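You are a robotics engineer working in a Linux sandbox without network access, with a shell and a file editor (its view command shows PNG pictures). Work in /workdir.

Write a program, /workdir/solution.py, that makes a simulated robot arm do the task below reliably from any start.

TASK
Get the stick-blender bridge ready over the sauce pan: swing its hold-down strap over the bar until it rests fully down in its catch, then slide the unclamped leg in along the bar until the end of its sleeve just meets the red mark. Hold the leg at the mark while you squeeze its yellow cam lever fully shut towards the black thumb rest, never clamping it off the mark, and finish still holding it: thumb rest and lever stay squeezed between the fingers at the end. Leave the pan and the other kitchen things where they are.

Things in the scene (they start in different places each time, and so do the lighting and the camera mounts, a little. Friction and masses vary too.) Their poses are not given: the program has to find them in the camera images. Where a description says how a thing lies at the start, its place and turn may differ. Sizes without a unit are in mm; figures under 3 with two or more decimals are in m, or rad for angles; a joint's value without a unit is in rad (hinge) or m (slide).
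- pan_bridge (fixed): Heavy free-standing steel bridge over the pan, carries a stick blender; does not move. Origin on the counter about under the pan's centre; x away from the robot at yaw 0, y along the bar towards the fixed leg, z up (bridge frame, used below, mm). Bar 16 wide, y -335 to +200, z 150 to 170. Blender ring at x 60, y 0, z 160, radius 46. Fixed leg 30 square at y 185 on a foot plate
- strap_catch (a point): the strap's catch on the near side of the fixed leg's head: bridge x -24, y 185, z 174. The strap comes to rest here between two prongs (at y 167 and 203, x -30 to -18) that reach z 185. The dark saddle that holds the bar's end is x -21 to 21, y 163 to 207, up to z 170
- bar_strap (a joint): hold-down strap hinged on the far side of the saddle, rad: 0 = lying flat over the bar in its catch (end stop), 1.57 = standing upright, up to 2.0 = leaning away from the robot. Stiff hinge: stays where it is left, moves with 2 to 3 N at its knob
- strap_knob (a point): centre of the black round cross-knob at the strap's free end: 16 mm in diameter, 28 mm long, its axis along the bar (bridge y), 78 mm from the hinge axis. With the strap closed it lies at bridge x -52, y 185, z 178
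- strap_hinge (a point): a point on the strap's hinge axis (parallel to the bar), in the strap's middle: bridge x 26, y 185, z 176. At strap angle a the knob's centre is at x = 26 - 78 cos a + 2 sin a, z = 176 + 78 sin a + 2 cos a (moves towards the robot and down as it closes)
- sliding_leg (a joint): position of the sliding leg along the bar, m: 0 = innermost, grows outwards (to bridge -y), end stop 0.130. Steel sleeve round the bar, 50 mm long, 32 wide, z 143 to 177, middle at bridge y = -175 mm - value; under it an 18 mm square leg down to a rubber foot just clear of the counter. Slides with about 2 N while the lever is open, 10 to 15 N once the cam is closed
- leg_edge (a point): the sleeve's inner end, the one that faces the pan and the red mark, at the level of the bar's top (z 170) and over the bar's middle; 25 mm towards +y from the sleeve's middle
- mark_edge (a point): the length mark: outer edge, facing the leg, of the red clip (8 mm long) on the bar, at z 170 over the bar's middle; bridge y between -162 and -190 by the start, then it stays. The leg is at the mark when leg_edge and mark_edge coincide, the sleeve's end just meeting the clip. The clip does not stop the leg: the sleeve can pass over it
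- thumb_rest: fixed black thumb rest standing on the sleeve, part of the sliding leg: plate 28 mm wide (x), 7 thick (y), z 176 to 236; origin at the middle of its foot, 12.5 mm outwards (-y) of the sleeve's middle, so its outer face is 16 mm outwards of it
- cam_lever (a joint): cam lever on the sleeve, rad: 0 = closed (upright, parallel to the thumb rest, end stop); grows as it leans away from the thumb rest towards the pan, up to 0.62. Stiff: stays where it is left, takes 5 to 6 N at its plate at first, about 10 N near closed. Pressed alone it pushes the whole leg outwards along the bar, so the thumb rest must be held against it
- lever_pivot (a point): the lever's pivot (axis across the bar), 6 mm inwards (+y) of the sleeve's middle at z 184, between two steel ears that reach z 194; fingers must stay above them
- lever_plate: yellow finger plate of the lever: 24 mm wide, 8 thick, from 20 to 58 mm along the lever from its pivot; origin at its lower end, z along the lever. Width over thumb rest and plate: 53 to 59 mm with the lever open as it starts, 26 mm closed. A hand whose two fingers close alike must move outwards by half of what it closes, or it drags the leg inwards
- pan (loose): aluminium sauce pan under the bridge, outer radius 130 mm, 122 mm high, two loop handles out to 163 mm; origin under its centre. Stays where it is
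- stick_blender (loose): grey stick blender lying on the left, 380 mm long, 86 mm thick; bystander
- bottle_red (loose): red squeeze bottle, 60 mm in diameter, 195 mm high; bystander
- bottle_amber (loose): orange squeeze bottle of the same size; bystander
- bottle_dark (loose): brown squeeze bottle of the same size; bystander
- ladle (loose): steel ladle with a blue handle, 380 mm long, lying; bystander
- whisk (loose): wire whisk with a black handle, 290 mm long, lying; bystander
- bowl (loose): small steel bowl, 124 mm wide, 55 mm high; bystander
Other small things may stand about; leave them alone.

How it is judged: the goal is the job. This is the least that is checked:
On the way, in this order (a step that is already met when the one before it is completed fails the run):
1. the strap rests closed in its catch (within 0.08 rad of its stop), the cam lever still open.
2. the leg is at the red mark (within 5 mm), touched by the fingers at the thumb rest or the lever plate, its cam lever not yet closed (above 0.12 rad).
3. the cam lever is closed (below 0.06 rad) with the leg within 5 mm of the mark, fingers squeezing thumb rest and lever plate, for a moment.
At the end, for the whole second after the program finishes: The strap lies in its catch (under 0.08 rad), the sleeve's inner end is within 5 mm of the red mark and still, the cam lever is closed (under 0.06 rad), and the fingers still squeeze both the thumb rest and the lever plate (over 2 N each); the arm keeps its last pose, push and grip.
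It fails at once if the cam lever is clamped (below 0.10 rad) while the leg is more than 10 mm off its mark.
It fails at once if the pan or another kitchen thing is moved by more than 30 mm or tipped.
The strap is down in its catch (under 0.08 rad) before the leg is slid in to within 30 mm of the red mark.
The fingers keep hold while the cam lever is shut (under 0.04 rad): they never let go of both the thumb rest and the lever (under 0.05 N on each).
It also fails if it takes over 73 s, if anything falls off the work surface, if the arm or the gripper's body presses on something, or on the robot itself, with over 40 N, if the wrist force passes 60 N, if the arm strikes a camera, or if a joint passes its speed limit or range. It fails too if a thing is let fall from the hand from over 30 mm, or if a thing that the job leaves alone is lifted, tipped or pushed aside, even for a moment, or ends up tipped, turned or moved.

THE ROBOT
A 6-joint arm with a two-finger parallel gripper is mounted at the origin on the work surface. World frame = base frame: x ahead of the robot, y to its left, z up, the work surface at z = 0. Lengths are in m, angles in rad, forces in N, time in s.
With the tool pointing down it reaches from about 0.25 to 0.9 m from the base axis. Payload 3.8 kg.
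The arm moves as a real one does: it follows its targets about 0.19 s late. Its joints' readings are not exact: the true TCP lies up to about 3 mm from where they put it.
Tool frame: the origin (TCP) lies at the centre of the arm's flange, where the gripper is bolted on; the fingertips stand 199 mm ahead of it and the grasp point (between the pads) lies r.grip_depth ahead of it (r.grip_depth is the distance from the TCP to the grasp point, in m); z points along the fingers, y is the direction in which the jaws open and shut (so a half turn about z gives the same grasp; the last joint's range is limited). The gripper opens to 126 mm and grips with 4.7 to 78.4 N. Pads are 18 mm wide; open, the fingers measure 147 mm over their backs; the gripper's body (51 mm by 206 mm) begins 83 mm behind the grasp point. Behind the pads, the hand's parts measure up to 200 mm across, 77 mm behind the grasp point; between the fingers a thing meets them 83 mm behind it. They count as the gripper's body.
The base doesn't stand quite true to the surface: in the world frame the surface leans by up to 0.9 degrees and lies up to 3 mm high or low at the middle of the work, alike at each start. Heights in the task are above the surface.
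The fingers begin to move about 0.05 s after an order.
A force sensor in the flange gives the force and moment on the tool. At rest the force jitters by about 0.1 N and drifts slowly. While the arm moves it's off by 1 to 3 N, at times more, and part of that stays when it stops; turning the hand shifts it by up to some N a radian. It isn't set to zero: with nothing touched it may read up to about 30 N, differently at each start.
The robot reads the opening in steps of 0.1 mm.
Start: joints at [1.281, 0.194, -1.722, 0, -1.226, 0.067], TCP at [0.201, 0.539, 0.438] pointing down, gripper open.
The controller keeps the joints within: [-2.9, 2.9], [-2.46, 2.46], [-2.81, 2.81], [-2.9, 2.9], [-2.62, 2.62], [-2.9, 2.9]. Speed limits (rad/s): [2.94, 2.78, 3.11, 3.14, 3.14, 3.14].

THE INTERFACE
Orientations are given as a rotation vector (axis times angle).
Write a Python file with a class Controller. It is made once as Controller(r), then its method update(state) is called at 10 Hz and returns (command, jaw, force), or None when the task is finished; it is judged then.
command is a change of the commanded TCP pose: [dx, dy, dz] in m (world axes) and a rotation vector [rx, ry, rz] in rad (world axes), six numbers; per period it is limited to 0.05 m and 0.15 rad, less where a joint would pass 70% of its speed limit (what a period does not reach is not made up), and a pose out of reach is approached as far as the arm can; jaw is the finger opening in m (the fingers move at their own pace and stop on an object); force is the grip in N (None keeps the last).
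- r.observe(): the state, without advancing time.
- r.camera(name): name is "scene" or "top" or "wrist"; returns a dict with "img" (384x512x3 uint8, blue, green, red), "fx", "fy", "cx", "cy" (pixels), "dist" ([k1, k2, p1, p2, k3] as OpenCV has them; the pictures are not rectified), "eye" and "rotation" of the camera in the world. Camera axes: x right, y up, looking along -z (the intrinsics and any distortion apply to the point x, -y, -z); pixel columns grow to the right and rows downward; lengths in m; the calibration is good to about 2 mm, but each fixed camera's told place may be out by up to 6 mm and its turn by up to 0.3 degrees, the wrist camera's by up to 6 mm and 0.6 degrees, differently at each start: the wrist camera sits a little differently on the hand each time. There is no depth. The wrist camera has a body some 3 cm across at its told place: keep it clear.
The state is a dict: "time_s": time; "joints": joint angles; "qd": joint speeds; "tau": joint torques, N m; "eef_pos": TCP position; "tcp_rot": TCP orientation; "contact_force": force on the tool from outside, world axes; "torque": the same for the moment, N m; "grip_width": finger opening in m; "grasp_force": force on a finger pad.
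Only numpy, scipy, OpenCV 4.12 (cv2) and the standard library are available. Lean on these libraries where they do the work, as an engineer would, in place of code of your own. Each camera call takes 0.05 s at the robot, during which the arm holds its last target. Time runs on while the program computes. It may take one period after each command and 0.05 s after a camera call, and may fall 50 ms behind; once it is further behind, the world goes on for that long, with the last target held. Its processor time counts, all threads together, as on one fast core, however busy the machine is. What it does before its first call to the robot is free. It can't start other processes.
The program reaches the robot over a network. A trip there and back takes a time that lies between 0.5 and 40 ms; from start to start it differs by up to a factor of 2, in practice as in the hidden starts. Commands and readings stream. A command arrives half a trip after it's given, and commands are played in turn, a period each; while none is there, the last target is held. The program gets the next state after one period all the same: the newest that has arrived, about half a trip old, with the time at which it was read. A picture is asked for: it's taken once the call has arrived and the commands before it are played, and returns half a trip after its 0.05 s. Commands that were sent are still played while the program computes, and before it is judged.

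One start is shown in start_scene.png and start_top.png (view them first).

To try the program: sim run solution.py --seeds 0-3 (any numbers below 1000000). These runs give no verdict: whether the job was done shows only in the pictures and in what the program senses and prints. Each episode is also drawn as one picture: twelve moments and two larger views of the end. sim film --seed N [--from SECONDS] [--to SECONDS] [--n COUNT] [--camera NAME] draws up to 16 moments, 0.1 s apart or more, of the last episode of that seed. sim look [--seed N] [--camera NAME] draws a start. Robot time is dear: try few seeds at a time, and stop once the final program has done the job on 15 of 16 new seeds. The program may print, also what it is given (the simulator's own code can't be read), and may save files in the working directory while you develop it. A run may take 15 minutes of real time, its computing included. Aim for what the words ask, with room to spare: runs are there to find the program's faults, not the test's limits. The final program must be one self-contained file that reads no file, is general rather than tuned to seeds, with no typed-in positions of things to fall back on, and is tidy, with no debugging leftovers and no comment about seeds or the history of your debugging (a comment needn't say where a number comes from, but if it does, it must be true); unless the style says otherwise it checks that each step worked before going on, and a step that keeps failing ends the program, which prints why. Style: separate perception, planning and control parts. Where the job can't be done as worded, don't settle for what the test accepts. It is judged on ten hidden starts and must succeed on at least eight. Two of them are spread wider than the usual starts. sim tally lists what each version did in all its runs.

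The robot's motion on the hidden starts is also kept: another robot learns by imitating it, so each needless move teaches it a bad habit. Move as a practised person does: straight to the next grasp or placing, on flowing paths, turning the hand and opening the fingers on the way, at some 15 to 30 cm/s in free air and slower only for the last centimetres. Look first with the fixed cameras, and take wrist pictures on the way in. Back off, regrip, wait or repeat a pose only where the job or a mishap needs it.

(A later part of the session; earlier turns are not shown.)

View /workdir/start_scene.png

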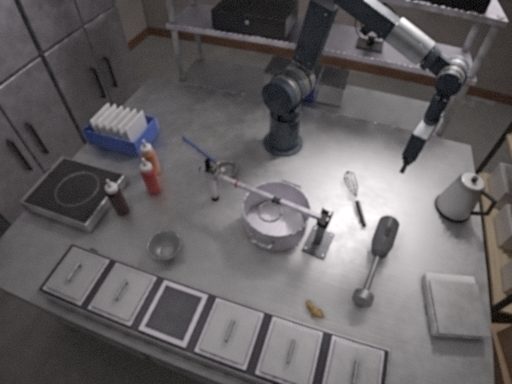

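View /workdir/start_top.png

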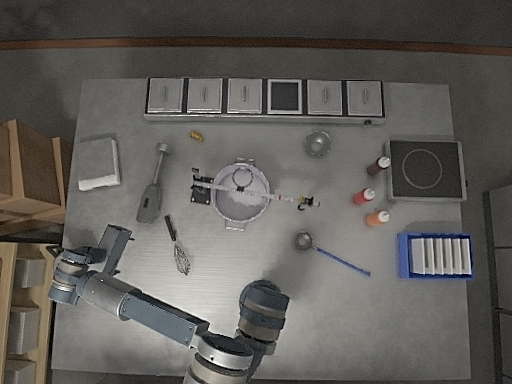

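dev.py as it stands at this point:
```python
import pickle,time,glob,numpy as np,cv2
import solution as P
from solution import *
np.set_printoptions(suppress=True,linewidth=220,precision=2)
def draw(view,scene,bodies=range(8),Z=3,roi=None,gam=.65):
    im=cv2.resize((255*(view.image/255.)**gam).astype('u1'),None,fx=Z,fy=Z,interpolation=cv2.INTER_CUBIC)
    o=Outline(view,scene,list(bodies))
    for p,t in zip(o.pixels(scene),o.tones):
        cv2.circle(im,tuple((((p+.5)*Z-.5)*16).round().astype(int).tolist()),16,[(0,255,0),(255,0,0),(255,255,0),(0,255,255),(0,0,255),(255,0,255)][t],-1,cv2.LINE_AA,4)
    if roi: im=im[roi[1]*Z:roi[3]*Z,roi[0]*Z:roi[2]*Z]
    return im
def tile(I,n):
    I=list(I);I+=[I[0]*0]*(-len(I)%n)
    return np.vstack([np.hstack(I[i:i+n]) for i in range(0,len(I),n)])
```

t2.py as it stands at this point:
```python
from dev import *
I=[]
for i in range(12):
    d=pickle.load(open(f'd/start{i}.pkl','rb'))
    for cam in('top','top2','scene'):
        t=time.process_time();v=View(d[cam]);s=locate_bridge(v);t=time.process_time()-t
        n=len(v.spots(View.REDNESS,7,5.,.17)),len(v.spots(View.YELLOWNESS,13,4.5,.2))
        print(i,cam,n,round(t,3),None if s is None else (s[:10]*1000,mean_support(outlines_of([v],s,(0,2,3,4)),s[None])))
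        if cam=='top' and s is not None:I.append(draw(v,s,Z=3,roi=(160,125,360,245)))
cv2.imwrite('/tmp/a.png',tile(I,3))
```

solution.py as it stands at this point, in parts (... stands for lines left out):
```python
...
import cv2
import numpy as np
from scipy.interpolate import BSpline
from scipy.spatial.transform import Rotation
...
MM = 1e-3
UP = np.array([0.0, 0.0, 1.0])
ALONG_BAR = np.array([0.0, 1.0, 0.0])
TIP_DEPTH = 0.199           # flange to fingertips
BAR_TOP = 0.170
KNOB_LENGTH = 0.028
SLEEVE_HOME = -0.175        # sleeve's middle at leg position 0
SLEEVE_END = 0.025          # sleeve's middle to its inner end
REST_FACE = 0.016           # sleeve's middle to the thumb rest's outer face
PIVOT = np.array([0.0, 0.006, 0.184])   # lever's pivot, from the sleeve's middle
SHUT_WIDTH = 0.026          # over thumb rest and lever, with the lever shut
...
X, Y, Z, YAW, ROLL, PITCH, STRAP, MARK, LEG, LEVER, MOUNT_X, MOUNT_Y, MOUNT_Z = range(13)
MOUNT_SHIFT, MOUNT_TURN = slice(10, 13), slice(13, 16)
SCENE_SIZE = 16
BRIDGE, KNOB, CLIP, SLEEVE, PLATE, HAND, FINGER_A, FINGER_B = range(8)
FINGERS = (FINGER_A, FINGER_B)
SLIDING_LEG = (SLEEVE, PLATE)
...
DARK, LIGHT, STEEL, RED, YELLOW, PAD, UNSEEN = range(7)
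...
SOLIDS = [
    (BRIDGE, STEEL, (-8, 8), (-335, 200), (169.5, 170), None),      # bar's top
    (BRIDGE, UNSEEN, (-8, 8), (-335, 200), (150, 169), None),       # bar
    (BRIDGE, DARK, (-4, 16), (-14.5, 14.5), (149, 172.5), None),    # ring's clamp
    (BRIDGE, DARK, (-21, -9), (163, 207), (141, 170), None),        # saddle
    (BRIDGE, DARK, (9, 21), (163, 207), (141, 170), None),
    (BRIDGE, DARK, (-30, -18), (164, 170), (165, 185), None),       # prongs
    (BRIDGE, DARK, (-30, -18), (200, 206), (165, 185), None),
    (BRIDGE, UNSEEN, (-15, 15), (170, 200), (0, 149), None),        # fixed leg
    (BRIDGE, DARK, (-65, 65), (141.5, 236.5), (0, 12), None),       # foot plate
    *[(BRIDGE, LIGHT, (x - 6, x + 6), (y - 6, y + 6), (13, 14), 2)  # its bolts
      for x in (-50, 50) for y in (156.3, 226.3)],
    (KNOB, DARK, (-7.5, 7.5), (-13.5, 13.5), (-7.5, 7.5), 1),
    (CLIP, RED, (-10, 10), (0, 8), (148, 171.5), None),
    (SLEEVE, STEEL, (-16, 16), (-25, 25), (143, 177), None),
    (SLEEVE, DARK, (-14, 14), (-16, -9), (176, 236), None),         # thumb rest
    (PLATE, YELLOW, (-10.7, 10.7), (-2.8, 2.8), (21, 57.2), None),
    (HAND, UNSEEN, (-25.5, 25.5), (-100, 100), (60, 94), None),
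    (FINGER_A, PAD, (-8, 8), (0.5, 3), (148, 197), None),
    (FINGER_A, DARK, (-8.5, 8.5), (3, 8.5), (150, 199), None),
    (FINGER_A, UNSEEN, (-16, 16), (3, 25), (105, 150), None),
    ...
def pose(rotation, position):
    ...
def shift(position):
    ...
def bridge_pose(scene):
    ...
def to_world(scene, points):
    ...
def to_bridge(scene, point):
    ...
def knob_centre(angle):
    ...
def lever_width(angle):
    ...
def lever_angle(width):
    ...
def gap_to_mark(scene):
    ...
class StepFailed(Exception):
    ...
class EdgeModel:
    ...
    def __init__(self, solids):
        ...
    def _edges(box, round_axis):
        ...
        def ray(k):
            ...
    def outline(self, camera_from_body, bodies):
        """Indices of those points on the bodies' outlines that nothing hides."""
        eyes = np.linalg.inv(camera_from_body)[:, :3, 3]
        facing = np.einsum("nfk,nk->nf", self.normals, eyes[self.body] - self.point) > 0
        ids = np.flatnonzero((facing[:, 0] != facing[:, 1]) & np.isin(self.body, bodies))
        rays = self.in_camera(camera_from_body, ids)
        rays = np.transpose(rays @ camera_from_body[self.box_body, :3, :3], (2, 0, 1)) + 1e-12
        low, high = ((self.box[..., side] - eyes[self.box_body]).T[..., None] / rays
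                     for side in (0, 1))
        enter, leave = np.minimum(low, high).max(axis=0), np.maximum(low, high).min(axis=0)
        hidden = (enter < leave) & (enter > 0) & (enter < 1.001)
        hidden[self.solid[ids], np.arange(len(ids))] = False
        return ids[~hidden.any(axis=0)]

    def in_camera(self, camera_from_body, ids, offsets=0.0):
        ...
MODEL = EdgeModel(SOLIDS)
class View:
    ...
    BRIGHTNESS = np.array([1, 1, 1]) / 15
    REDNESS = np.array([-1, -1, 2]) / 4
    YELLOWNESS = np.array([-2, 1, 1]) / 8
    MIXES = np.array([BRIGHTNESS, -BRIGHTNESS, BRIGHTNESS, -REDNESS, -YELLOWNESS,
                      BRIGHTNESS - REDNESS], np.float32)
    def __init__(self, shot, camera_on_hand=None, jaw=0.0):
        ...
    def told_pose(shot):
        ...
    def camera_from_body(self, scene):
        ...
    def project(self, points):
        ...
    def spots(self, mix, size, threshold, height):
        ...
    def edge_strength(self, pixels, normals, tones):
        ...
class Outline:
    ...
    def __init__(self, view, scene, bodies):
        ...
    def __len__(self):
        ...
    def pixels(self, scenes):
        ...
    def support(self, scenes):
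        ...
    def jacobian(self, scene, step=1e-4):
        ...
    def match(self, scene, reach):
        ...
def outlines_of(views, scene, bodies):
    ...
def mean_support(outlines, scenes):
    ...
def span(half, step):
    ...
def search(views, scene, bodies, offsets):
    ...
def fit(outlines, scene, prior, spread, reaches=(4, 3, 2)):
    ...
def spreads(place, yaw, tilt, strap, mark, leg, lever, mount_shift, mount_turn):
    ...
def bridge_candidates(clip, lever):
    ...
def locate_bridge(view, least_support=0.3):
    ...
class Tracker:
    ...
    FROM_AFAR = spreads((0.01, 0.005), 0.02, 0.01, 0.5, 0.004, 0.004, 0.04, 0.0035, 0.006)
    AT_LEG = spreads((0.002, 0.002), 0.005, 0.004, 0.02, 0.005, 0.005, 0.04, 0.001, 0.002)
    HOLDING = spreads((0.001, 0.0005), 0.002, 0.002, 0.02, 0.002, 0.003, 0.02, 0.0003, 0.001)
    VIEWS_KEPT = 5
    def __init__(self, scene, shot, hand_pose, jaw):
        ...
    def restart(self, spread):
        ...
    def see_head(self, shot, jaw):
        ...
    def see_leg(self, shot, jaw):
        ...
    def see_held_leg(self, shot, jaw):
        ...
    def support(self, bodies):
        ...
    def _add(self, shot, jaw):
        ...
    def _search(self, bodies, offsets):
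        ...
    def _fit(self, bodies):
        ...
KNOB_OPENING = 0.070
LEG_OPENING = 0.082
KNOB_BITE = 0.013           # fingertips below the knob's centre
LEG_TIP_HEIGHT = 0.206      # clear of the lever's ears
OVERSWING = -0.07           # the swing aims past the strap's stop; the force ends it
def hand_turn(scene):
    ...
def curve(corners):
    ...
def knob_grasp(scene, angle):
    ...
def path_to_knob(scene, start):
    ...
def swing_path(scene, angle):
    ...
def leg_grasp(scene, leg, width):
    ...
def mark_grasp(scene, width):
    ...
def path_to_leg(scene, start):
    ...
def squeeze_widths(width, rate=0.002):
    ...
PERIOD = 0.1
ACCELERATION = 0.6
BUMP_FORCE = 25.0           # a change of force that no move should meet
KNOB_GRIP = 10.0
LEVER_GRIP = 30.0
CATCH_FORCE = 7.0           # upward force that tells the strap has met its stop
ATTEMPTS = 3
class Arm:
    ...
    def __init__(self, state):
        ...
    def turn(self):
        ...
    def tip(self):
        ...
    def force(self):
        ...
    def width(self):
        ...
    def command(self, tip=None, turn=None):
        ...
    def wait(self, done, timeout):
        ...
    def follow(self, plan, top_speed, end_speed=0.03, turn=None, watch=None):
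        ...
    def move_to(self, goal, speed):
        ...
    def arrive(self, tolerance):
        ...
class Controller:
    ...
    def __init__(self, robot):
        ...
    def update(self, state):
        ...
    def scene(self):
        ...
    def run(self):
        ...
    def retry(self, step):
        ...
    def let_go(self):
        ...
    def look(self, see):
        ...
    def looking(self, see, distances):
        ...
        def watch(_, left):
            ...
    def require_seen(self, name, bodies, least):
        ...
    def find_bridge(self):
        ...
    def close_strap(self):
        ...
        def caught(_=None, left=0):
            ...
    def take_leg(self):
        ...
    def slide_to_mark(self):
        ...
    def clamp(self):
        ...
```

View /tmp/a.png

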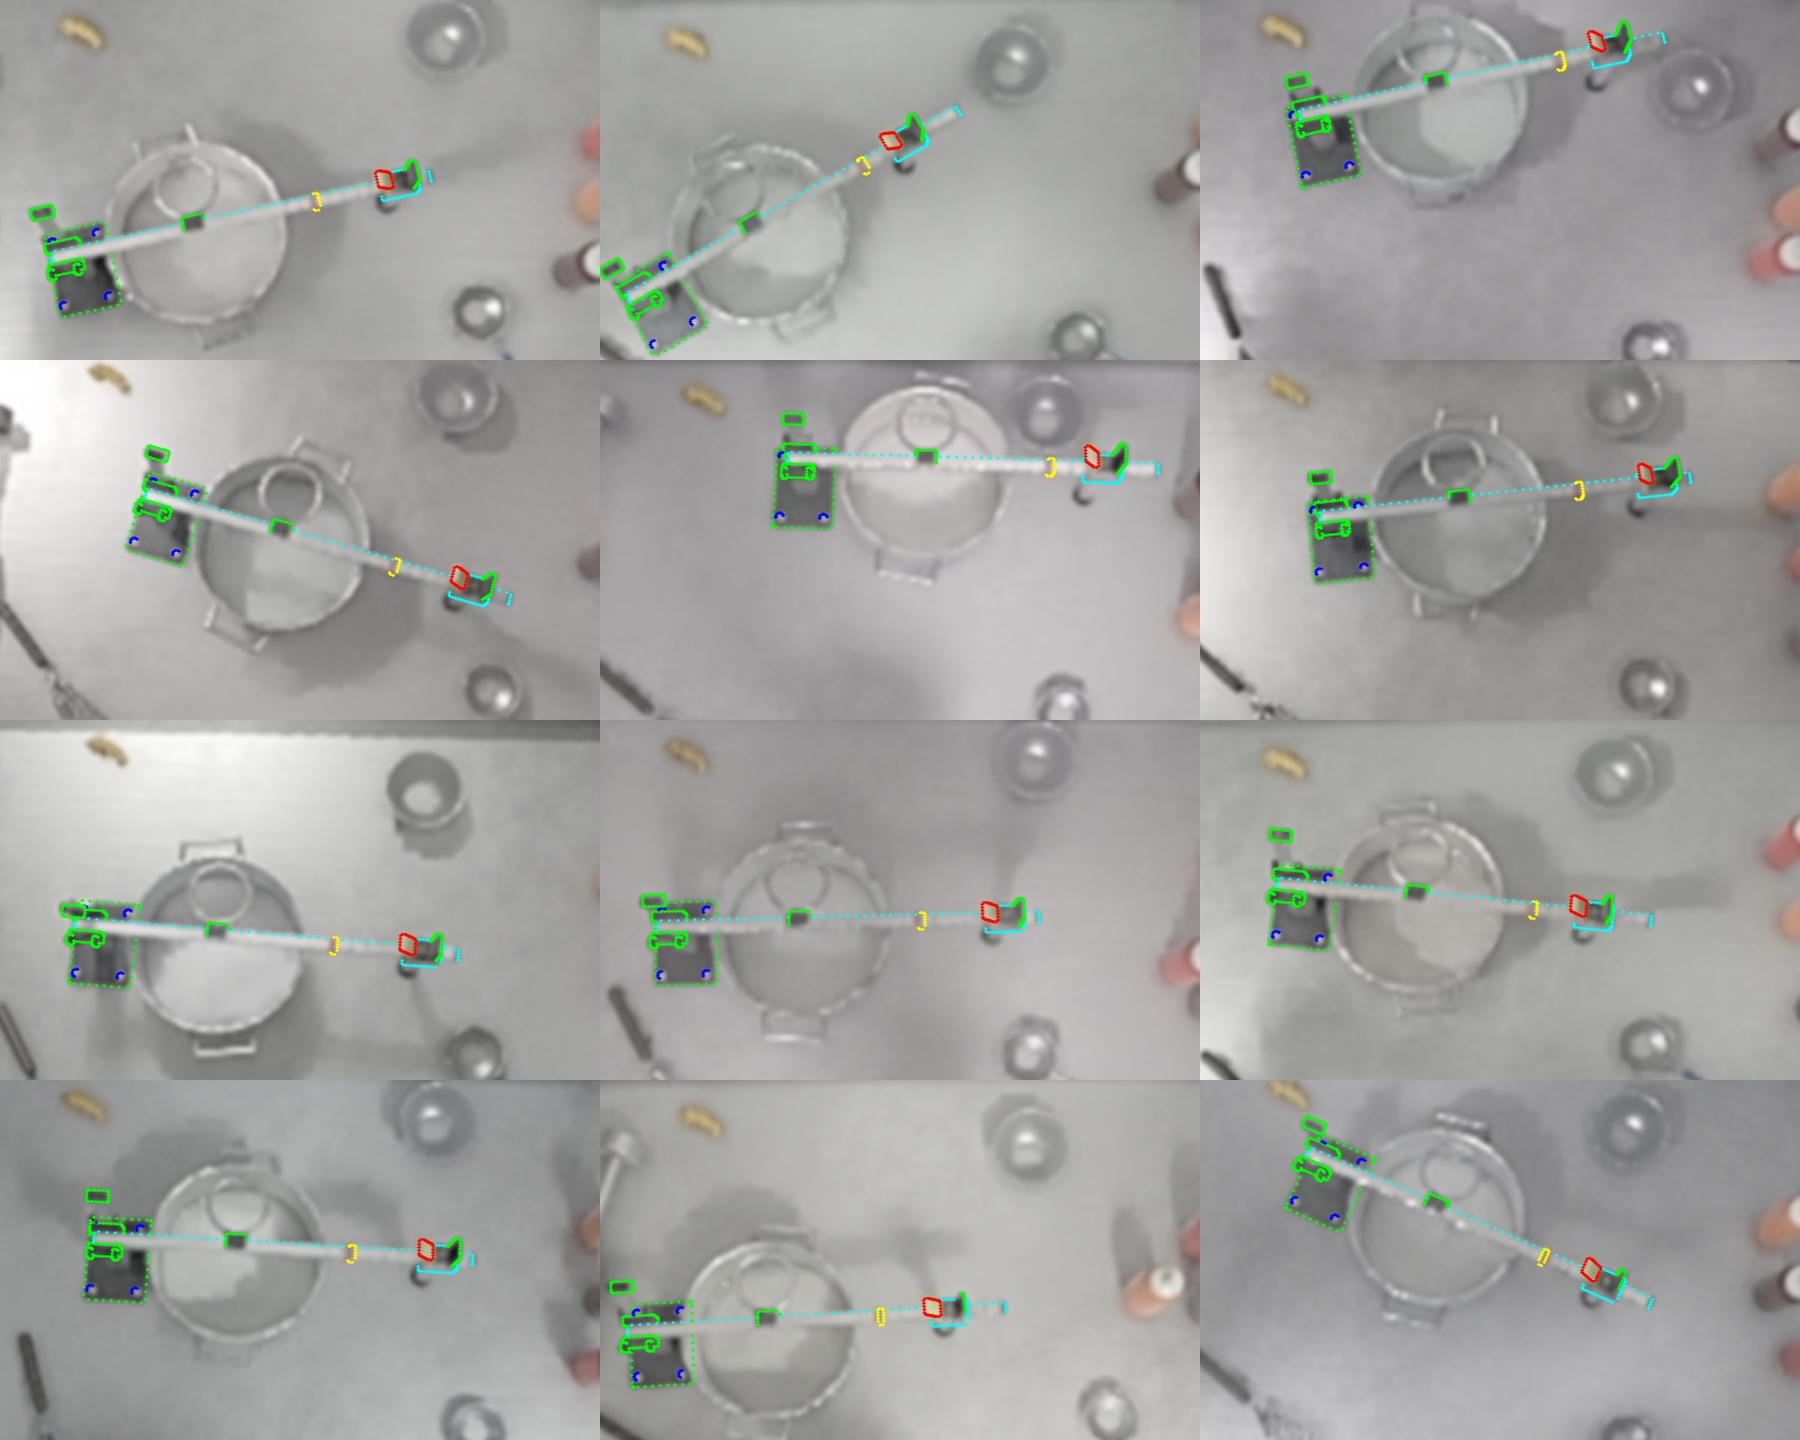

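```bash
cd /workdir; python3 - <<'E'
s=open('solution.py').read()
s=s.replace("""    (CLIP, RED, (-10, 10), (0, 8), (148, 171.5), None),
""","""    (CLIP, RED, (-10, 10), (0, 8), (170.3, 171.5), None),           # clip's top
    (CLIP, RED, (8.5, 10), (0, 8), (148, 170.5), None),             # and far side
""").replace("(enter < 1.001)","(enter < 1.0002)")
open('solution.py','w').write(s)
E
cat > wrap.py <<'E'

import pickle as _pk, time as _tm
_C=Controller
class _R:
    def __init__(s,r,o): s.r,s.o=r,o
    def camera(s,n):
        c=s.r.camera(n);s.o.shots.append(dict(c,name=n,t=s.o.log[-1]['time_s'],jaw=s.o.arm.width));return c
class Controller(_C):
    def __init__(s,r):
        s.log=[];s.shots=[];super().__init__(_R(r,s))
    def look(s,see):
        t=_tm.process_time();super().look(see);s.shots[-1].update(see=see.__name__,scene=s.scene.copy(),cpu=_tm.process_time()-t)
    def update(s,st):
        s.log.append(dict(st));c=super().update(st);a=s.arm
        g=s.job;names=[]
        while g is not None and hasattr(g,'gi_code'): names.append(g.gi_code.co_name);g=g.gi_yieldfrom
        s.log[-1].update(tip=a.tip,target=a.target,jaw=a.jaw,ph='/'.join(n for n in names[1:] if n!='retry'),scene=None if s.tracker is None else s.scene.copy())
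        if c is None:
            s.robot.camera('wrist');s.shots[-1].update(see='end',scene=s.scene.copy(),cpu=0)
            k='%.3f'%s.log[0]['contact_force'][0];print('log',k)
            _pk.dump(dict(log=s.log,shots=s.shots,C=s.tracker and s.tracker.camera_on_hand),open('d/r_%s.pkl'%k,'wb'))
        return c
E
cat > go.sh <<'E'
cat solution.py wrap.py > logged.py
sim run logged.py --seeds $1 | tee /tmp/out.txt | grep -v drawn
python3 - <<'P'
import re,os
for l in open('/tmp/out.txt'):
    m=re.match(r'seed (\d+):',l)
    if m:s=m[1]
    m=re.search(r'log (\S+)',l)
    if m:os.rename(f'd/r_{m[1]}.pkl',f'd/run{s}.pkl')
P
E
cat > show.py <<'E'
from dev import *
import sys
d=pickle.load(open(f'd/run{sys.argv[1]}.pkl','rb'))
for l in d['log']:
    sc=l['scene'];B=bridge_pose(sc)[:3,:3]
    print('%5.2f %-26s'%(l['time_s'],l['ph'][:26]),np.round(to_bridge(sc,l['tip'])*1e3,1),np.round(to_bridge(sc,l['target'])*1e3,1),'w %.1f %.1f g %.1f'%(l['grip_width']*1e3,l['jaw']*1e3,l['grasp_force']),np.round((l['contact_force']-d['log'][0]['contact_force'])@B,1))
I=[]
for s in d['shots']:
    if 'see' in s:
        print(round(s['t'],2),s['see'],round(s['cpu'],3),np.round(s['scene']*1e3,1),'gap %.1f'%(gap_to_mark(s['scene'])*1e3))
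        I.append(draw(View(s,d['C'],s['jaw']),s['scene'],Z=2,roi=(110,70,440,330)))
cv2.imwrite('/tmp/a.png',tile(I,3))
E
OMP_NUM_THREADS=1 python3 t2.py | grep top | cut -c1-140; bash go.sh 0; python3 show.py 0
```

View /tmp/a.png

```text
0 top (3, 7) 0.026 (array([ 438.71,  133.46,   -0.02,  209.3 ,    0.07,   -0.04, 1810.8 , -176.27,  116.15,  563.27]), array([0.64]))
0 top2 (3, 7) 0.021 (array([ 438.76,  133.29,   -0.02,  209.51,    0.11,   -0.07, 1810.8 , -176.08,  115.95,  563.18]), array([0.64]))
1 top (4, 10) 0.02 (array([ 436.67,  208.96,   -0.02,  509.45,    0.16,    0.08, 1570.8 , -183.08,   75.26,  568.8 ]), array([0.63]))
1 top2 (5, 10) 0.019 (array([ 436.74,  208.93,   -0.02,  509.27,    0.11,    0.07, 1570.8 , -183.09,   75.01,  569.38]), array([0.63]))
2 top (3, 8) 0.02 (array([ 632.03,   76.88,   -0.03,  208.75,    0.01,   -0.04, 1490.8 , -179.21,   80.27,  564.09]), array([0.63]))
2 top2 (3, 9) 0.018 (array([ 632.04,   76.85,   -0.02,  208.63,   -0.01,   -0.03, 1490.8 , -178.85,   80.37,  565.15]), array([0.63]))
3 top (2, 4) 0.017 (array([ 495.8 ,   41.14,    0.01, -262.7 ,    0.34,   -0.04, 1750.8 , -162.38,  106.64,  569.29]), array([0.63]))
3 top2 (2, 4) 0.017 (array([ 495.77,   40.96,    0.03, -262.39,    0.33,   -0.09, 1750.8 , -171.88,  106.43,  569.38]), array([0.64]))
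4 top (5, 9) 0.018 (array([ 619.97,  -30.76,   -0.02,  -20.45,   -0.12,   -0.04, 1590.8 , -175.62,   81.41,  563.92]), array([0.61]))
4 top2 (4, 11) 0.021 (array([ 619.87,  -30.95,   -0.01,  -20.15,   -0.11,    0.  , 1590.8 , -175.79,   81.36,  562.78]), array([0.61]))
5 top (2, 4) 0.02 (array([ 564.26,   47.47,   -0.  ,  130.81,    0.19,   -0.06, 1630.8 , -170.06,  112.26,  563.96]), array([0.59]))
5 top2 (2, 4) 0.018 (array([ 564.32,   47.01,    0.03,  130.06,    0.27,   -0.07, 1630.8 , -176.59,  112.68,  564.64]), array([0.58]))
6 top (4, 5) 0.022 (array([ 448.02,  125.48,    0.01,  -53.38,    0.13,   -0.12, 1230.8 , -167.2 ,  110.41,  555.34]), array([0.63]))
6 top2 (4, 5) 0.025 (array([ 448.06,  126.04,   -0.04,  -54.41,    0.01,   -0.08, 1230.8 , -167.62,  111.03,  553.64]), array([0.63]))
7 top (2, 5) 0.016 (array([ 473.6 ,  125.28,    0.03,   38.97,    0.  ,    0.06, 1470.8 , -163.45,  113.26,  564.19]), array([0.57]))
7 top2 (2, 5) 0.016 (array([ 473.45,  126.17,   -0.01,   40.87,   -0.18,   -0.18, 1490.8 , -176.49,  114.23,  564.87]), array([0.56]))
8 top (3, 9) 0.019 (array([ 519.32,  111.95,   -0.02, -127.64,    0.1 ,   -0.  , 1850.8 , -171.98,   78.87,  567.62]), array([0.58]))
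8 top2 (3, 9) 0.019 (array([ 519.35,  111.94,   -0.02, -127.35,    0.09,    0.01, 1850.8 , -172.35,   78.83,  565.7 ]), array([0.58]))
9 top (6, 3) 0.018 (array([ 521.66,   71.74,    0.01,  -31.67,   -0.14,    0.04, 1710.8 , -168.16,  112.17,  566.06]), array([0.61]))
9 top2 (6, 3) 0.019 (array([ 521.72,   71.89,    0.01,  -31.76,   -0.13,    0.05, 1710.8 , -168.32,  112.41,  565.69]), array([0.61]))
10 top (2, 6) 0.018 (array([ 410.15,  194.12,    0.06,   54.45,    0.18,    0.32, 1830.8 , -162.67,   80.86,  550.32]), array([0.54]))
10 top2 (2, 6) 0.018 (array([ 410.03,  194.16,    0.06,   54.02,    0.2 ,    0.38, 1830.8 , -163.15,   81.01,  549.35]), array([0.54]))
11 top (4, 8) 0.027 (array([ 555.96,   80.58,   -0.02, -394.27,    0.12,    0.01, 1490.8 , -175.1 ,   89.3 ,  562.97]), array([0.53]))
11 top2 (4, 9) 0.027 (array([ 555.85,   80.28,    0.02, -394.6 ,    0.2 ,    0.12, 1490.8 , -184.3 ,   89.07,  562.24]), array([0.53]))
seed 0: ran (12.27 s)
  peaks (forces smoothed over 0.04 s; joint_speed as a share of its limit): {'wrist_N': 31.35, 'joint_speed': 0.28}
  printed:
    Trying again: the hand ran into something.
    Stopped: the hand ran into something.
    log 8.254
1 run
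 0.00 close_strap/follow         [-148.8  445.2  237.6] [-145.8  441.2  240.9] w 126.1 70.0 g 0.0 [0. 0. 0.]
 0.20 close_strap/follow         [-148.9  445.2  237.6] [-139.8  433.1  247.4] w 121.3 70.0 g 0.0 [-0.3 -0.  -0.2]
 0.30 close_strap/follow         [-148.2  444.7  237.8] [-130.5  420.8  256.6] w 101.7 70.0 g 0.0 [-1.   0.7 -0.5]
 0.40 close_strap/follow         [-144.5  439.3  241.6] [-117.9  404.   268.2] w 79.7 70.0 g 0.0 [-1.4  0.9 -0.2]
 0.50 close_strap/follow         [-136.9  429.7  250. ] [-102.8  383.8  280.4] w 71.2 70.0 g 0.0 [-0.7  0.7 -0.4]
 0.60 close_strap/follow         [-125.9  415.9  260.9] [-87.2 363.1 291.1] w 70.1 70.0 g 0.0 [-1.3  0.4 -0.4]
 0.70 close_strap/follow         [-112.6  398.5  272.4] [-71.3 341.9 299.9] w 70.0 70.0 g 0.0 [-1.1  0.6 -0.4]
 0.80 close_strap/follow         [-98.2 378.7 283. ] [-55.  320.2 306.7] w 70.0 70.0 g 0.0 [-0.1  0.5 -1. ]
 0.90 close_strap/follow         [-83.2 357.6 292.2] [-38.4 298.1 311.2] w 70.0 70.0 g 0.0 [ 0.2 -1.  -0.6]
 1.00 close_strap/follow         [-67.3 336.5 300.4] [-21.6 275.7 313.2] w 70.0 70.0 g 0.0 [ 1.4 -0.6 -1.1]
 1.10 close_strap/follow         [-43.1 317.  308. ] [  1.1 254.5 312.7] w 70.0 70.0 g 0.0 [ 2.1 -1.3 -0.5]
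 1.26 close_strap/follow         [-20.  286.4 313.2] [ 15.8 232.6 308. ] w 70.0 70.0 g 0.0 [ 2.2 -2.   0.3]
 1.36 close_strap/follow         [ -7.6 267.9 313.2] [ 28.3 213.4 299.2] w 70.0 70.0 g 0.0 [ 2.4 -0.1 -1.2]
 1.51 close_strap/follow         [ 10.1 240.6 313.1] [ 37.7 200.2 287.7] w 70.0 70.0 g 0.0 [ 3.9 -2.9 -0.4]
 1.61 close_strap/follow         [ 20.6 225.  310.8] [ 43.6 191.5 274.1] w 70.0 70.0 g 0.0 [ 3.  -2.2  0.9]
 1.76 close_strap/follow         [ 34.1 206.1 300.1] [ 46.7 187.4 261.6] w 70.0 70.0 g 0.0 [ 2.8 -3.2 -0.6]
 1.86 close_strap/follow         [ 39.7 197.5 287.5] [ 47.6 185.4 251.4] w 70.0 70.0 g 0.0 [ 3.5 -4.5  0.2]
 2.01 close_strap/follow         [ 44.2 189.4 267.9] [ 48.  185.  244.9] w 70.0 70.0 g 0.0 [ 2.7 -3.9 -0.4]
 2.11 close_strap/follow         [ 46.3 187.5 259.1] [ 48.1 185.  242. ] w 70.0 70.0 g 0.0 [ 2.8 -3.2 -0.4]
 2.21 close_strap/follow         [ 47.4 186.5 251.7] [ 48.1 185.  239. ] w 70.0 70.0 g 0.0 [ 1.4 -2.8  0.1]
 2.31 close_strap/follow         [ 47.8 186.  246.4] [ 48.1 185.  237.8] w 70.0 70.0 g 0.0 [ 2.9 -2.9  0.4]
 2.41 close_strap/wait           [ 48.2 186.  242.9] [ 48.1 185.  237.8] w 70.0 20.0 g 0.0 [ 2.8 -3.5 -0.7]
 2.51 close_strap/wait           [ 48.3 185.9 240.6] [ 48.1 185.  237.8] w 65.1 20.0 g 0.0 [ 2.5 -3.9 -0.7]
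 2.61 close_strap/wait           [ 48.4 185.8 239.6] [ 48.1 185.  237.8] w 45.6 20.0 g 0.0 [ 3.3 -3.8 -0.2]
 2.71 close_strap/follow         [ 48.8 184.9 239.3] [ 42.3 185.  239.3] w 28.0 20.0 g 9.9 [ 0.5 -6.5 -0.8]
 2.81 close_strap/follow         [ 48.8 184.8 239.2] [ 30.4 185.  240.9] w 28.0 20.0 g 10.0 [ 2.9 -2.2  4.5]
 2.91 close_strap/follow         [ 48.8 184.8 238.8] [ 15.4 185.  240.3] w 28.0 20.0 g 10.0 [11.  -1.  17.4]
 3.01 close_strap/follow         [ 44.5 184.5 239.5] [  0.9 185.  236.9] w 28.0 20.0 g 10.0 [ 9.7 10.4 14.9]
 3.11                            [ 33.  184.5 240.2] [ 33.  184.5 240.2] w 28.0 20.0 g 10.0 [ 9.3 11.9 15.5]
 3.21 let_go/wait                [ 20.4 184.3 239.2] [ 33.  184.5 240.2] w 28.0 82.0 g 10.0 [ 2.4 16.4 11.7]
 3.31 move_to/follow             [ 21.1 184.2 238.6] [ 33.1 184.5 246.2] w 33.0 82.0 g 0.0 [ 2.1 -3.4 -1.3]
 3.41 move_to/follow             [ 27.4 184.2 238.2] [ 33.2 184.5 258.2] w 52.6 82.0 g 0.0 [ 1.7 -3.4 -0.9]
 3.51 move_to/follow             [ 31.3 183.9 241.7] [ 33.3 184.4 272.8] w 74.2 82.0 g 0.0 [ 3.3 -2.9 -1.7]
 3.61 move_to/follow             [ 32.5 183.9 248.6] [ 33.3 184.4 284. ] w 81.0 82.0 g 0.0 [ 2.7 -3.5 -2.7]
 3.71 move_to/follow             [ 33.1 184.1 259.3] [ 33.4 184.4 291.6] w 81.9 82.0 g 0.0 [ 2.7 -4.3 -1.2]
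 3.81 move_to/follow             [ 34.2 184.6 273.4] [ 33.4 184.4 295.1] w 82.0 82.0 g 0.0 [ 3.1 -4.1 -1. ]
 3.91 move_to/follow             [ 34.9 184.9 285.3] [ 33.4 184.4 298.1] w 82.0 82.0 g 0.0 [ 3.5 -3.3 -0.6]
 4.01 move_to/follow             [ 34.8 184.8 292.4] [ 33.5 184.4 300.2] w 82.0 82.0 g 0.0 [ 3.  -2.7 -0.3]
 4.11 close_strap/follow         [ 34.3 184.5 296.2] [ 36.  184.5 305.6] w 82.0 70.0 g 0.0 [ 3.2 -3.5 -0.4]
 4.21 close_strap/follow         [ 34.1 184.3 298.9] [ 44.5 184.7 312.3] w 77.1 70.0 g 0.0 [ 3.3 -3.4 -0.9]
 4.31 close_strap/follow         [ 37.2 183.5 302.9] [ 33.  184.6 297.2] w 70.8 70.0 g 0.0 [ 2.5 -3.6 -2.4]
 4.47 close_strap/follow         [ 45.5 184.6 314.8] [ 27.5 184.9 280.6] w 70.0 70.0 g 0.0 [ 4.3 -3.2  1.2]
 4.62 close_strap/follow         [ 41.1 182.6 305.6] [ 24.7 184.9 266.7] w 70.0 70.0 g 0.0 [ 2.8 -3.9  0.9]
 4.72 close_strap/follow         [ 34.6 182.  290.4] [ 23.2 185.  256. ] w 70.0 70.0 g 0.0 [ 2.6 -4.1  0.3]
 4.82 close_strap/follow         [ 28.1 182.4 275.6] [ 22.2 185.  248.9] w 70.0 70.0 g 0.0 [ 2.9 -4.  -0.9]
 4.97 close_strap/follow         [ 23.7 184.2 261.7] [ 21.9 185.  245.9] w 70.0 70.0 g 0.0 [ 2.4 -3.7 -0.2]
 5.07 close_strap/follow         [ 23.6 185.2 257.1] [ 21.7 185.1 242.9] w 70.0 70.0 g 0.0 [ 3.1 -4.1 -0.5]
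 5.17 close_strap/follow         [ 23.4 185.5 253.6] [ 21.5 185.1 240.9] w 70.0 70.0 g 0.0 [ 1.7 -4.6  0. ]
 5.27 close_strap/arrive/wait    [ 23.1 185.6 250. ] [ 21.5 185.1 240.9] w 70.0 70.0 g 0.0 [ 3.1 -4.4  0.5]
 5.37 close_strap/wait           [ 22.6 185.5 246. ] [ 21.5 185.1 240.9] w 70.0 20.0 g 0.0 [ 2.8 -3.2  0.4]
 5.47 close_strap/wait           [ 22.2 185.4 243.5] [ 21.5 185.1 240.9] w 65.1 20.0 g 0.0 [ 2.6 -3.6  0.2]
 5.57 close_strap/wait           [ 22.2 185.5 242.6] [ 21.5 185.1 240.9] w 45.6 20.0 g 0.0 [ 2.7 -3.9 -0. ]
 5.67 close_strap/follow         [ 22.2 185.2 242.4] [ 15.6 185.1 240.4] w 28.3 20.0 g 10.4 [  4.2 -26.1   8.8]
 5.77 close_strap/follow         [ 22.1 185.1 242.3] [  3.8 185.1 237.9] w 28.3 20.0 g 10.0 [  4.4 -23.9  16.1]
 5.87 close_strap/follow         [ 19.9 184.8 240.7] [-10.1 185.1 232.3] w 28.0 20.0 g 10.0 [  4.8 -15.7  20.2]
 5.97 close_strap/follow         [ 12.3 184.7 238. ] [-22.6 185.1 224.2] w 28.0 20.0 g 10.0 [  4.  -14.9  18.9]
 6.07 close_strap/follow         [  0.7 184.7 233.8] [-33.4 185.1 213.8] w 28.0 20.0 g 10.0 [  3.1 -11.8  11.9]
 6.17 close_strap/follow         [-12.1 184.6 227.2] [-42.1 185.1 201.5] w 28.0 20.0 g 10.0 [  3.7 -12.    6. ]
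 6.27 close_strap/follow         [-23.9 184.7 218.3] [-48.2 185.1 187.9] w 28.0 20.0 g 10.0 [  4.8 -12.3   1.4]
 6.37 close_strap/follow         [-33.8 184.7 207.7] [-51.  185.1 176.7] w 28.0 20.0 g 10.0 [  7.2 -12.9   0.4]
 6.47 close_strap/follow         [-41.6 184.7 195.6] [-52.  185.1 168.7] w 28.0 20.0 g 10.0 [  8.  -12.4  -0. ]
 6.57 close_strap/follow         [-46.4 184.9 185.2] [-52.2 185.1 164.7] w 28.0 20.0 g 10.0 [ 12.4 -15.8  -1.6]
 6.67 close_strap/follow         [-48.8 184.9 177.5] [-52.2 185.1 161.7] w 28.0 20.0 g 10.0 [ 13.6 -15.6   0.3]
 6.77 close_strap/follow         [-50.1 184.9 171.2] [-52.2 185.1 159.5] w 28.0 20.0 g 10.0 [ 10.6 -14.9   0.9]
 6.87 close_strap/wait           [-50.7 184.9 166.5] [-52.2 185.1 159.5] w 28.0 20.0 g 10.0 [  9.8 -13.4   2.3]
 6.97 close_strap/wait           [-51.  184.9 163.4] [-52.2 185.1 159.5] w 28.0 20.0 g 10.0 [  8.9 -13.8   2.4]
 7.07 close_strap/let_go/wait    [-51.  184.9 161.9] [-52.2 185.1 159.5] w 28.0 82.0 g 10.0 [  7.7 -14.    7.3]
 7.17 close_strap/let_go/wait    [-51.  185.2 161.5] [-52.2 185.1 159.5] w 32.8 82.0 g 0.0 [ 2.9 -2.9  0.7]
 7.27 take_leg/follow            [-51.4 185.6 161. ] [-52.  184.7 165.5] w 52.4 82.0 g 0.0 [ 2.8 -3.  -0.5]
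 7.37 take_leg/follow            [-51.6 185.6 160.9] [-51.5 181.9 177.2] w 74.1 82.0 g 0.0 [ 3.2 -3.4 -0.2]
 7.47 take_leg/follow            [-51.9 185.4 160.9] [-50.3 173.4 192.9] w 81.0 82.0 g 0.0 [ 4.3 -2.8 -0.6]
 7.57 take_leg/follow            [-55.9 182.6 164.7] [-48.2 156.5 209.6] w 81.9 82.0 g 0.0 [ 2.6 -2.8 -2.4]
 7.67 take_leg/follow            [-54.7 178.9 178.6] [-45.3 132.9 224.3] w 82.0 82.0 g 0.0 [ 1.8 -1.7 -2.2]
 7.77 take_leg/follow            [-50.5 169.  196.5] [-42.3 107.4 235.5] w 82.0 82.0 g 0.0 [ 2.7 -1.5 -0.3]
 7.87 take_leg/follow            [-47.3 151.4 212.4] [-39.3  81.  244.4] w 82.0 82.0 g 0.0 [ 3.1 -2.2  0.5]
 7.97 take_leg/follow            [-44.3 128.9 225.6] [-36.2  54.2 251.6] w 82.0 82.0 g 0.0 [ 2.8 -2.8  0.3]
 8.07 take_leg/follow            [-41.  104.  236.5] [-33.1  27.  257.6] w 82.0 82.0 g 0.0 [ 2.  -1.7 -0.1]
 8.17 take_leg/follow            [-37.8  77.8 245.2] [-30.   -0.4 262.6] w 82.0 82.0 g 0.0 [ 1.2 -2.8  0.3]
 8.27 take_leg/follow            [-34.5  51.  252.4] [-26.9 -27.8 267.4] w 82.0 82.0 g 0.0 [ 3.  -2.9 -0.5]
 8.37 take_leg/follow            [-31.3  23.9 258.3] [-23.7 -55.2 272. ] w 82.0 82.0 g 0.0 [ 1.9 -4.5 -0.6]
 8.47 take_leg/follow            [-28.1  -3.4 263.5] [-20.6 -82.7 276.4] w 82.0 82.0 g 0.0 [ 1.9 -3.4 -0.6]
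 8.57 take_leg/follow            [-24.8 -30.7 268.6] [ -17.5 -110.2  280.6] w 82.0 82.0 g 0.0 [ 3.6 -4.  -1.5]
 8.67 take_leg/follow            [-21.4 -58.1 275.2] [ -14.4 -137.8  284.4] w 82.0 82.0 g 0.0 [ 2.4 -3.8 -1.5]
 8.77 take_leg/follow            [-18.  -85.6 281.1] [ -11.3 -165.4  287.7] w 82.0 82.0 g 0.0 [ 4.2 -3.6 -0.4]
 8.87 take_leg/follow            [ -16.9 -114.1  285.8] [  -9.5 -195.4  290.4] w 82.0 82.0 g 0.0 [ 1.9 -2.7 -1.6]
 9.02 take_leg/follow            [ -12.6 -151.4  290.6] [  -6.  -223.9  291.5] w 82.0 82.0 g 0.0 [ 2.1 -3.2 -0. ]
 9.12 take_leg/follow            [ -10.1 -173.7  292.8] [  -3.  -249.4  286.7] w 82.0 82.0 g 0.0 [ 1.8 -3.2  0.8]
 9.22 take_leg/follow            [  -6.5 -199.9  295.8] [  -1.2 -266.5  273.2] w 82.0 82.0 g 0.0 [ 1.8 -4.  -0.9]
 9.37 take_leg/follow            [  -4.2 -234.6  293.5] [  -0.2 -275.2  255.8] w 82.0 82.0 g 0.0 [ 2.8 -3.6  0.3]
 9.47 take_leg/follow            [  -2.4 -251.   285.9] [   0.1 -279.3  240. ] w 82.0 82.0 g 0.0 [ 3.2 -4.5  0.8]
 9.57 take_leg/follow            [   0.7 -265.5  272.7] [   0.  -281.3  226.9] w 82.0 82.0 g 0.0 [ 3.  -4.1  0.5]
 9.72 take_leg/follow            [   1.8 -276.5  249.3] [   0.  -281.8  217.7] w 82.0 82.0 g 0.0 [ 2.8 -4.  -0.9]
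 9.82 take_leg/follow            [   1.1 -278.9  237.3] [   0.  -281.9  212.1] w 82.0 82.0 g 0.0 [ 3.5 -3.6 -0. ]
 9.93 take_leg/follow            [   0.9 -280.1  227. ] [   0.  -281.9  209.1] w 82.0 82.0 g 0.0 [ 2.9 -3.5 -0. ]
10.03 take_leg/follow            [   0.6 -280.7  219. ] [  -0.  -281.9  206.1] w 82.0 82.0 g 0.0 [ 2.4 -2.2 -1.5]
10.12 take_leg/follow            [   0.6 -281.   213.7] [  -0.  -281.8  206. ] w 82.0 82.0 g 0.0 [ 3.7 -2.6 -0.2]
10.22 take_leg/wait              [   0.7 -281.3  210.3] [  -0.  -281.8  206. ] w 82.0 52.9 g 0.0 [ 2.4 -3.5 -0.1]
10.32 take_leg/wait              [   0.7 -281.4  208.4] [  -0.  -281.8  206. ] w 77.1 52.9 g 0.0 [ 3.  -3.7  0.3]
10.43 take_leg/wait              [   0.7 -281.5  207.7] [  -0.  -281.8  206. ] w 58.9 52.9 g 0.0 [ 3.1 -3.6  0.4]
10.53 slide_to_mark/follow       [   0.8 -281.7  207.8] [  -0.  -275.8  206. ] w 53.9 52.9 g 19.0 [ 1.1 -5.5  6.8]
10.62 slide_to_mark/follow       [   0.8 -281.7  207.8] [  -0.  -263.8  206. ] w 53.4 52.9 g 17.1 [ 1.9 -5.3  6.3]
10.72 slide_to_mark/follow       [   0.9 -281.3  207.5] [   0.  -251.8  206. ] w 53.4 52.9 g 14.9 [ 0.4 -6.8 30.8]
10.82                            [   1.1 -275.8  207. ] [   1.1 -275.8  207. ] w 53.2 52.9 g 14.6 [-0.6 -8.2 31.7]
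10.93                            [   0.9 -267.2  206.9] [   1.1 -275.8  207. ] w 53.2 52.9 g 14.4 [ 1.  -4.7 27.7]
1.1 see_head 0.028 [ 429.8  131.7   -3.6  200.8    8.    -4.6 1840.6 -176.3  116.2  563.3   -2.8   -3.     0.1    3.8    5.9    5. ] gap 89.9
1.36 see_head 0.025 [ 431.4  132.3   -1.4  204.5    3.7   -7.4 1836.8 -176.3  116.2  563.3   -3.    -2.7    0.2    5.7    6.7    4.5] gap 89.9
1.61 see_head 0.031 [ 432.5  132.1   -0.3  208.8    0.    -7.5 1837.4 -176.3  116.2  563.3   -3.4   -2.7    0.3    4.8    8.6    1.9] gap 89.9
1.86 see_head 0.041 [ 432.9  132.3    0.6  209.    -1.9   -7.3 1833.5 -176.3  116.2  563.3   -3.6   -2.6    0.3    5.5    9.     1. ] gap 89.9
4.31 see_head 0.027 [ 433.2  132.2    1.1  211.3   -4.1  -13.4 1488.9 -176.3  116.2  563.3   -3.4   -2.8    0.4    4.1    8.9    3.6] gap 89.9
4.47 see_head 0.021 [ 433.7  132.     0.9  211.5   -4.4  -15.7 1493.  -176.3  116.2  563.3   -3.5   -2.7    0.4    5.     9.5    4.3] gap 89.9
4.82 see_head 0.027 [ 434.1  131.9    1.   210.6   -5.4  -16.5 1490.7 -176.3  116.2  563.3   -3.5   -2.4    0.4    6.7    9.9    5. ] gap 89.9
8.87 see_leg 0.015 [ 435.8  133.     0.5  207.1   -5.6  -14.2    0.  -172.2  122.2  618.    -3.7   -2.4    0.3    6.8   10.     4.2] gap 100.0
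9.22 see_leg 0.022 [ 435.5  133.8   -0.5  209.    -4.7  -14.7    0.  -172.8  118.9  556.2   -3.8   -2.4    0.3    6.7   10.4    3.1] gap 96.0
9.57 see_leg 0.027 [ 435.3  134.    -0.3  209.8   -6.4  -13.9    0.  -173.2  118.8  554.6   -3.8   -2.3    0.3    7.     9.9    1.8] gap 95.6
10.93 end 0 [ 435.3  134.    -0.3  209.8   -6.4  -13.9    0.  -173.2  118.8  554.6   -3.8   -2.3    0.3    7.     9.9    1.8] gap 95.6
```

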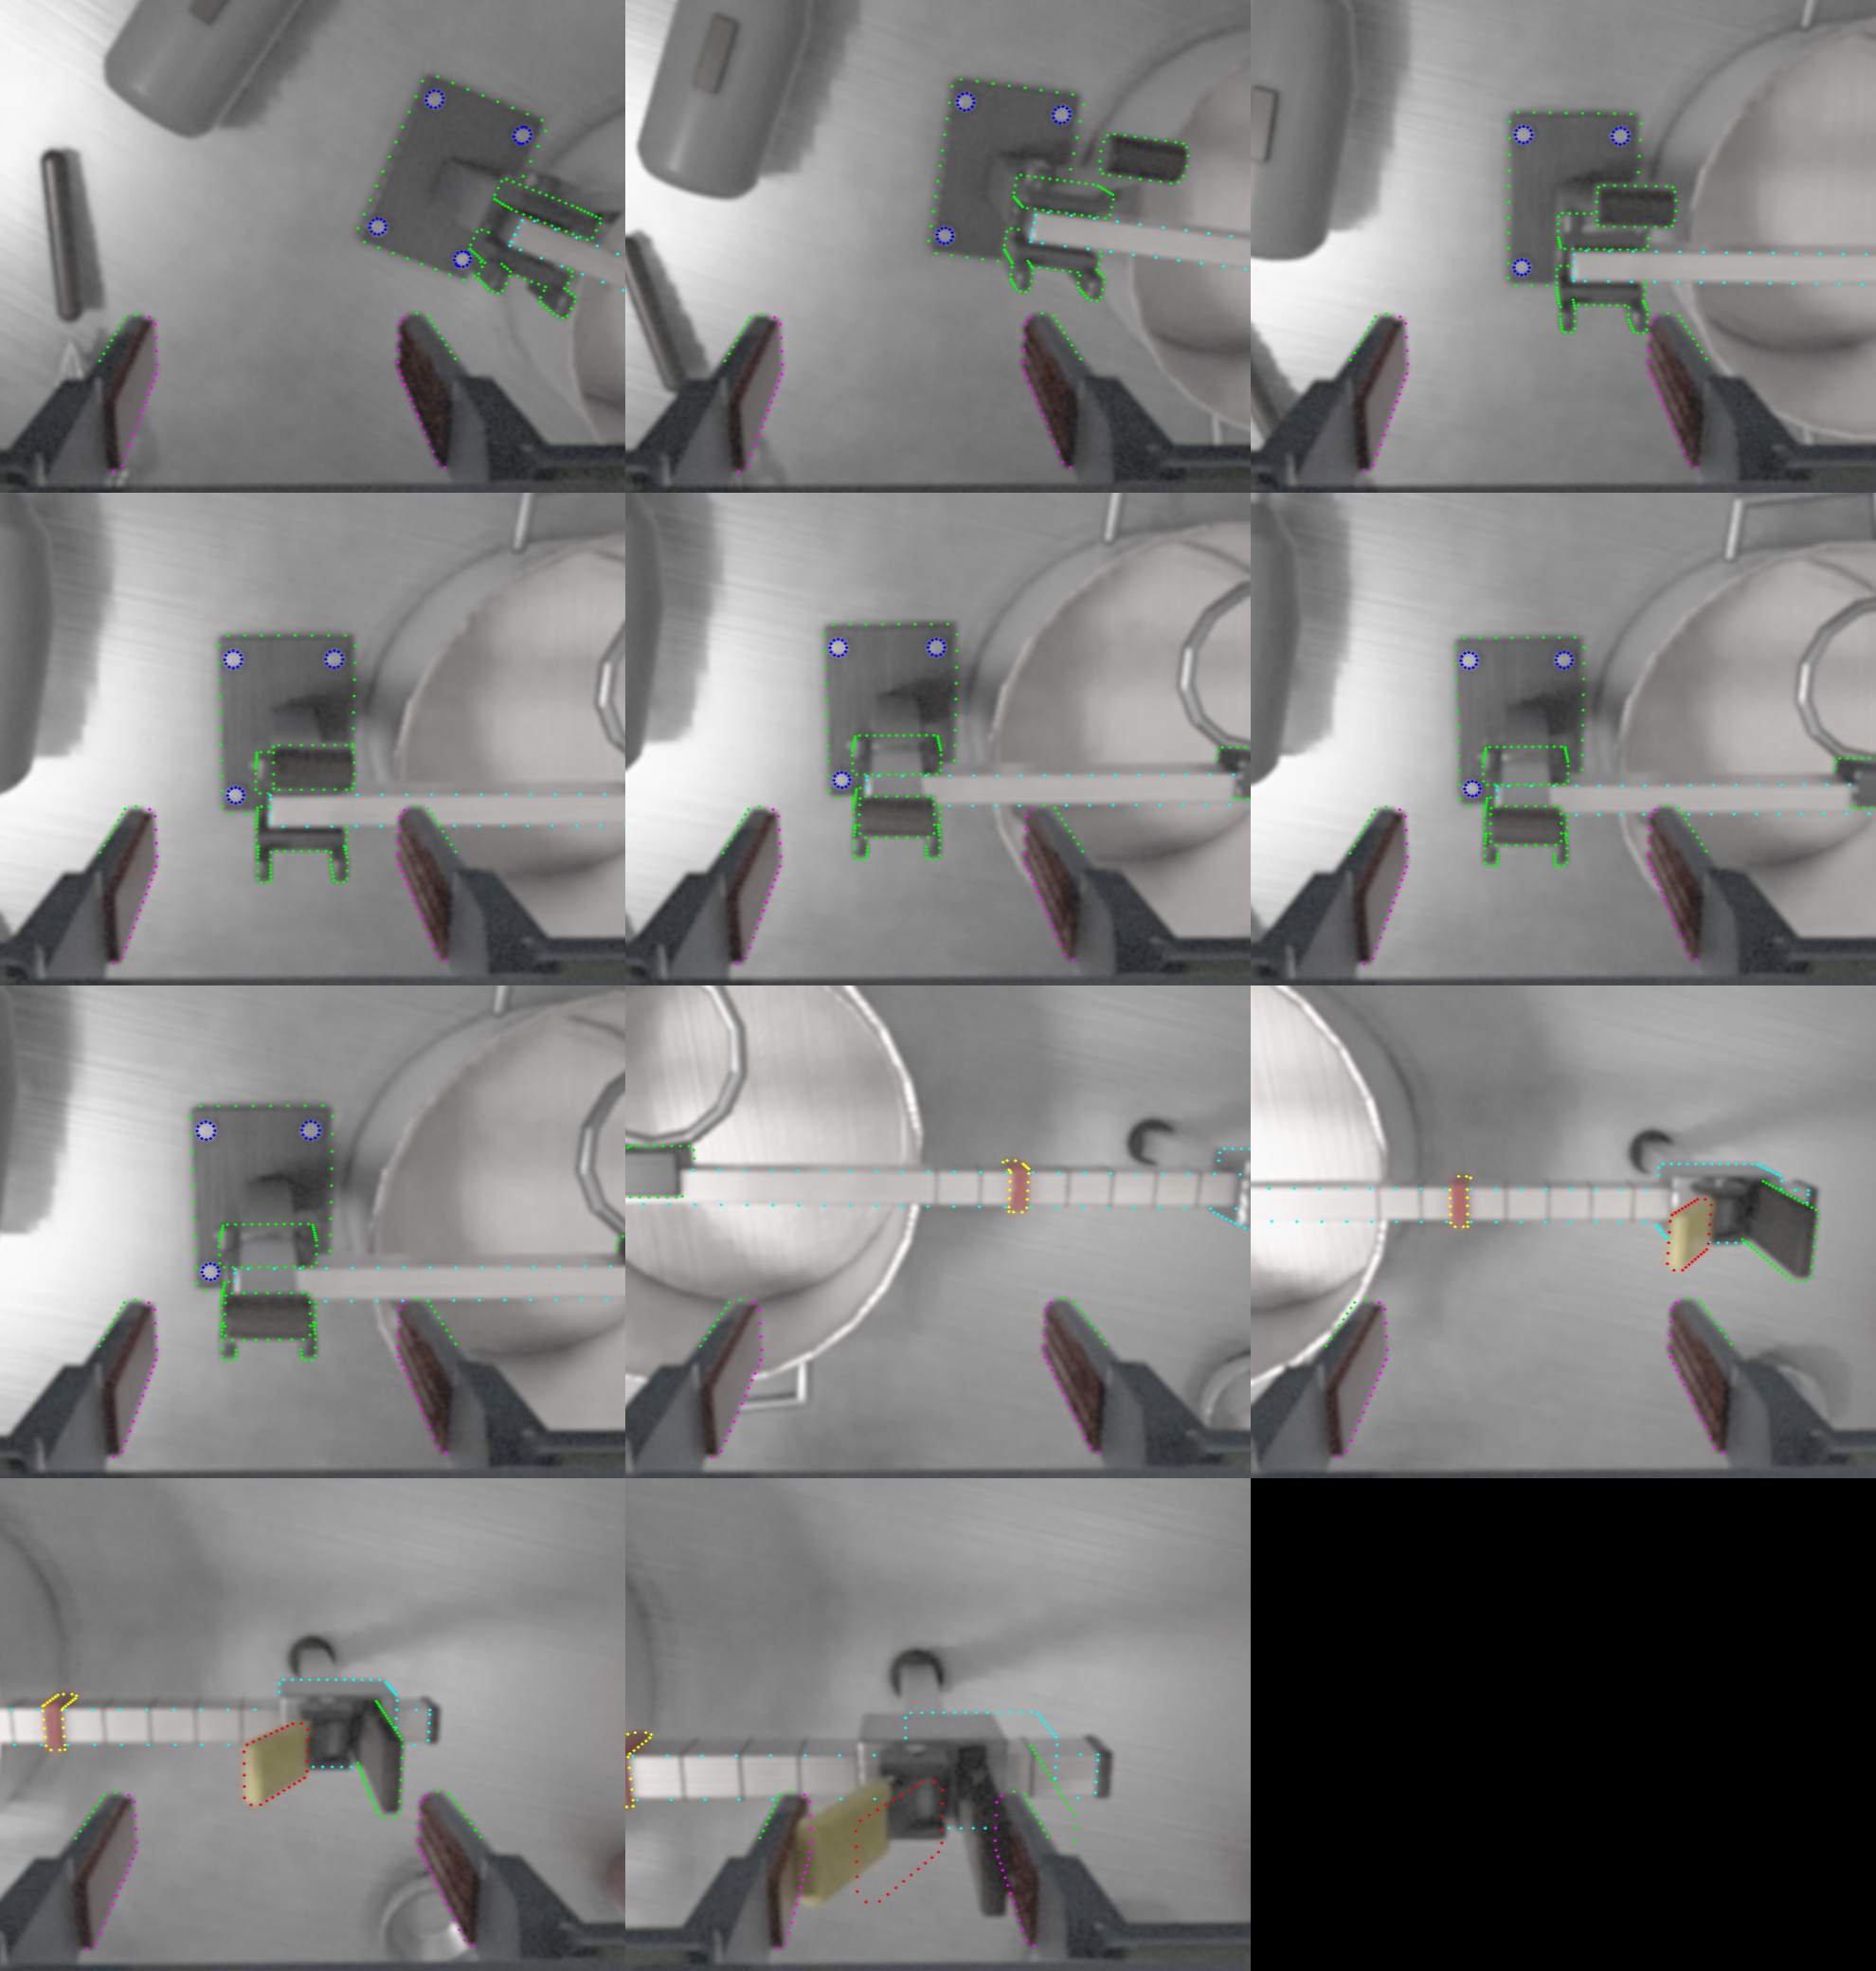

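```bash
cd /workdir; cat > t3.py <<'E'
from dev import *
d=pickle.load(open('d/start7.pkl','rb'));v=View(d['top'])
of=P.fit
def f(o,s,*a):
    print(s*1e3);
    for x in o:
        a_,w=x.match(s,1.5);k=x.tones==RED;print(a_[k],w[k],x.normals[k].T,x.jacobian(s)[k,MARK])
    r=of(o,s,*a);print(r*1e3);return r
P.fit=f;locate_bridge(v)
E
python3 t3.py
```

```text
[ 475.4   124.02    0.     31.63    0.      0.   1570.8  -168.    109.68  560.      0.      0.      0.      0.      0.      0.  ]
[ 0.62 -0.25  1.38  1.38  1.38 -1.38 -1.38  0.62  0.62 -1.38 -1.38 -1.38 -1.38  1.  ] [0.88 0.88 0.9  0.95 0.97 0.   0.   0.9  0.89 0.   0.   0.   0.   0.88] [[-0.02 -0.02 -1.   -1.   -1.   -1.   -1.    0.02  0.02  1.    1.    1.    1.    1.  ]
 [-1.   -1.    0.03  0.03  0.03  0.03  0.03  1.    1.   -0.03 -0.03 -0.03 -0.03 -0.03]] [   0.      0.    238.35  238.46  238.58  238.69  238.8     0.      0.   -238.97 -238.85 -238.74 -238.62 -238.51]
[ 473.6   125.28    0.03   38.97    0.      0.06 1570.8  -163.45  113.26  564.19    0.      0.      0.      0.      0.      0.  ]
```

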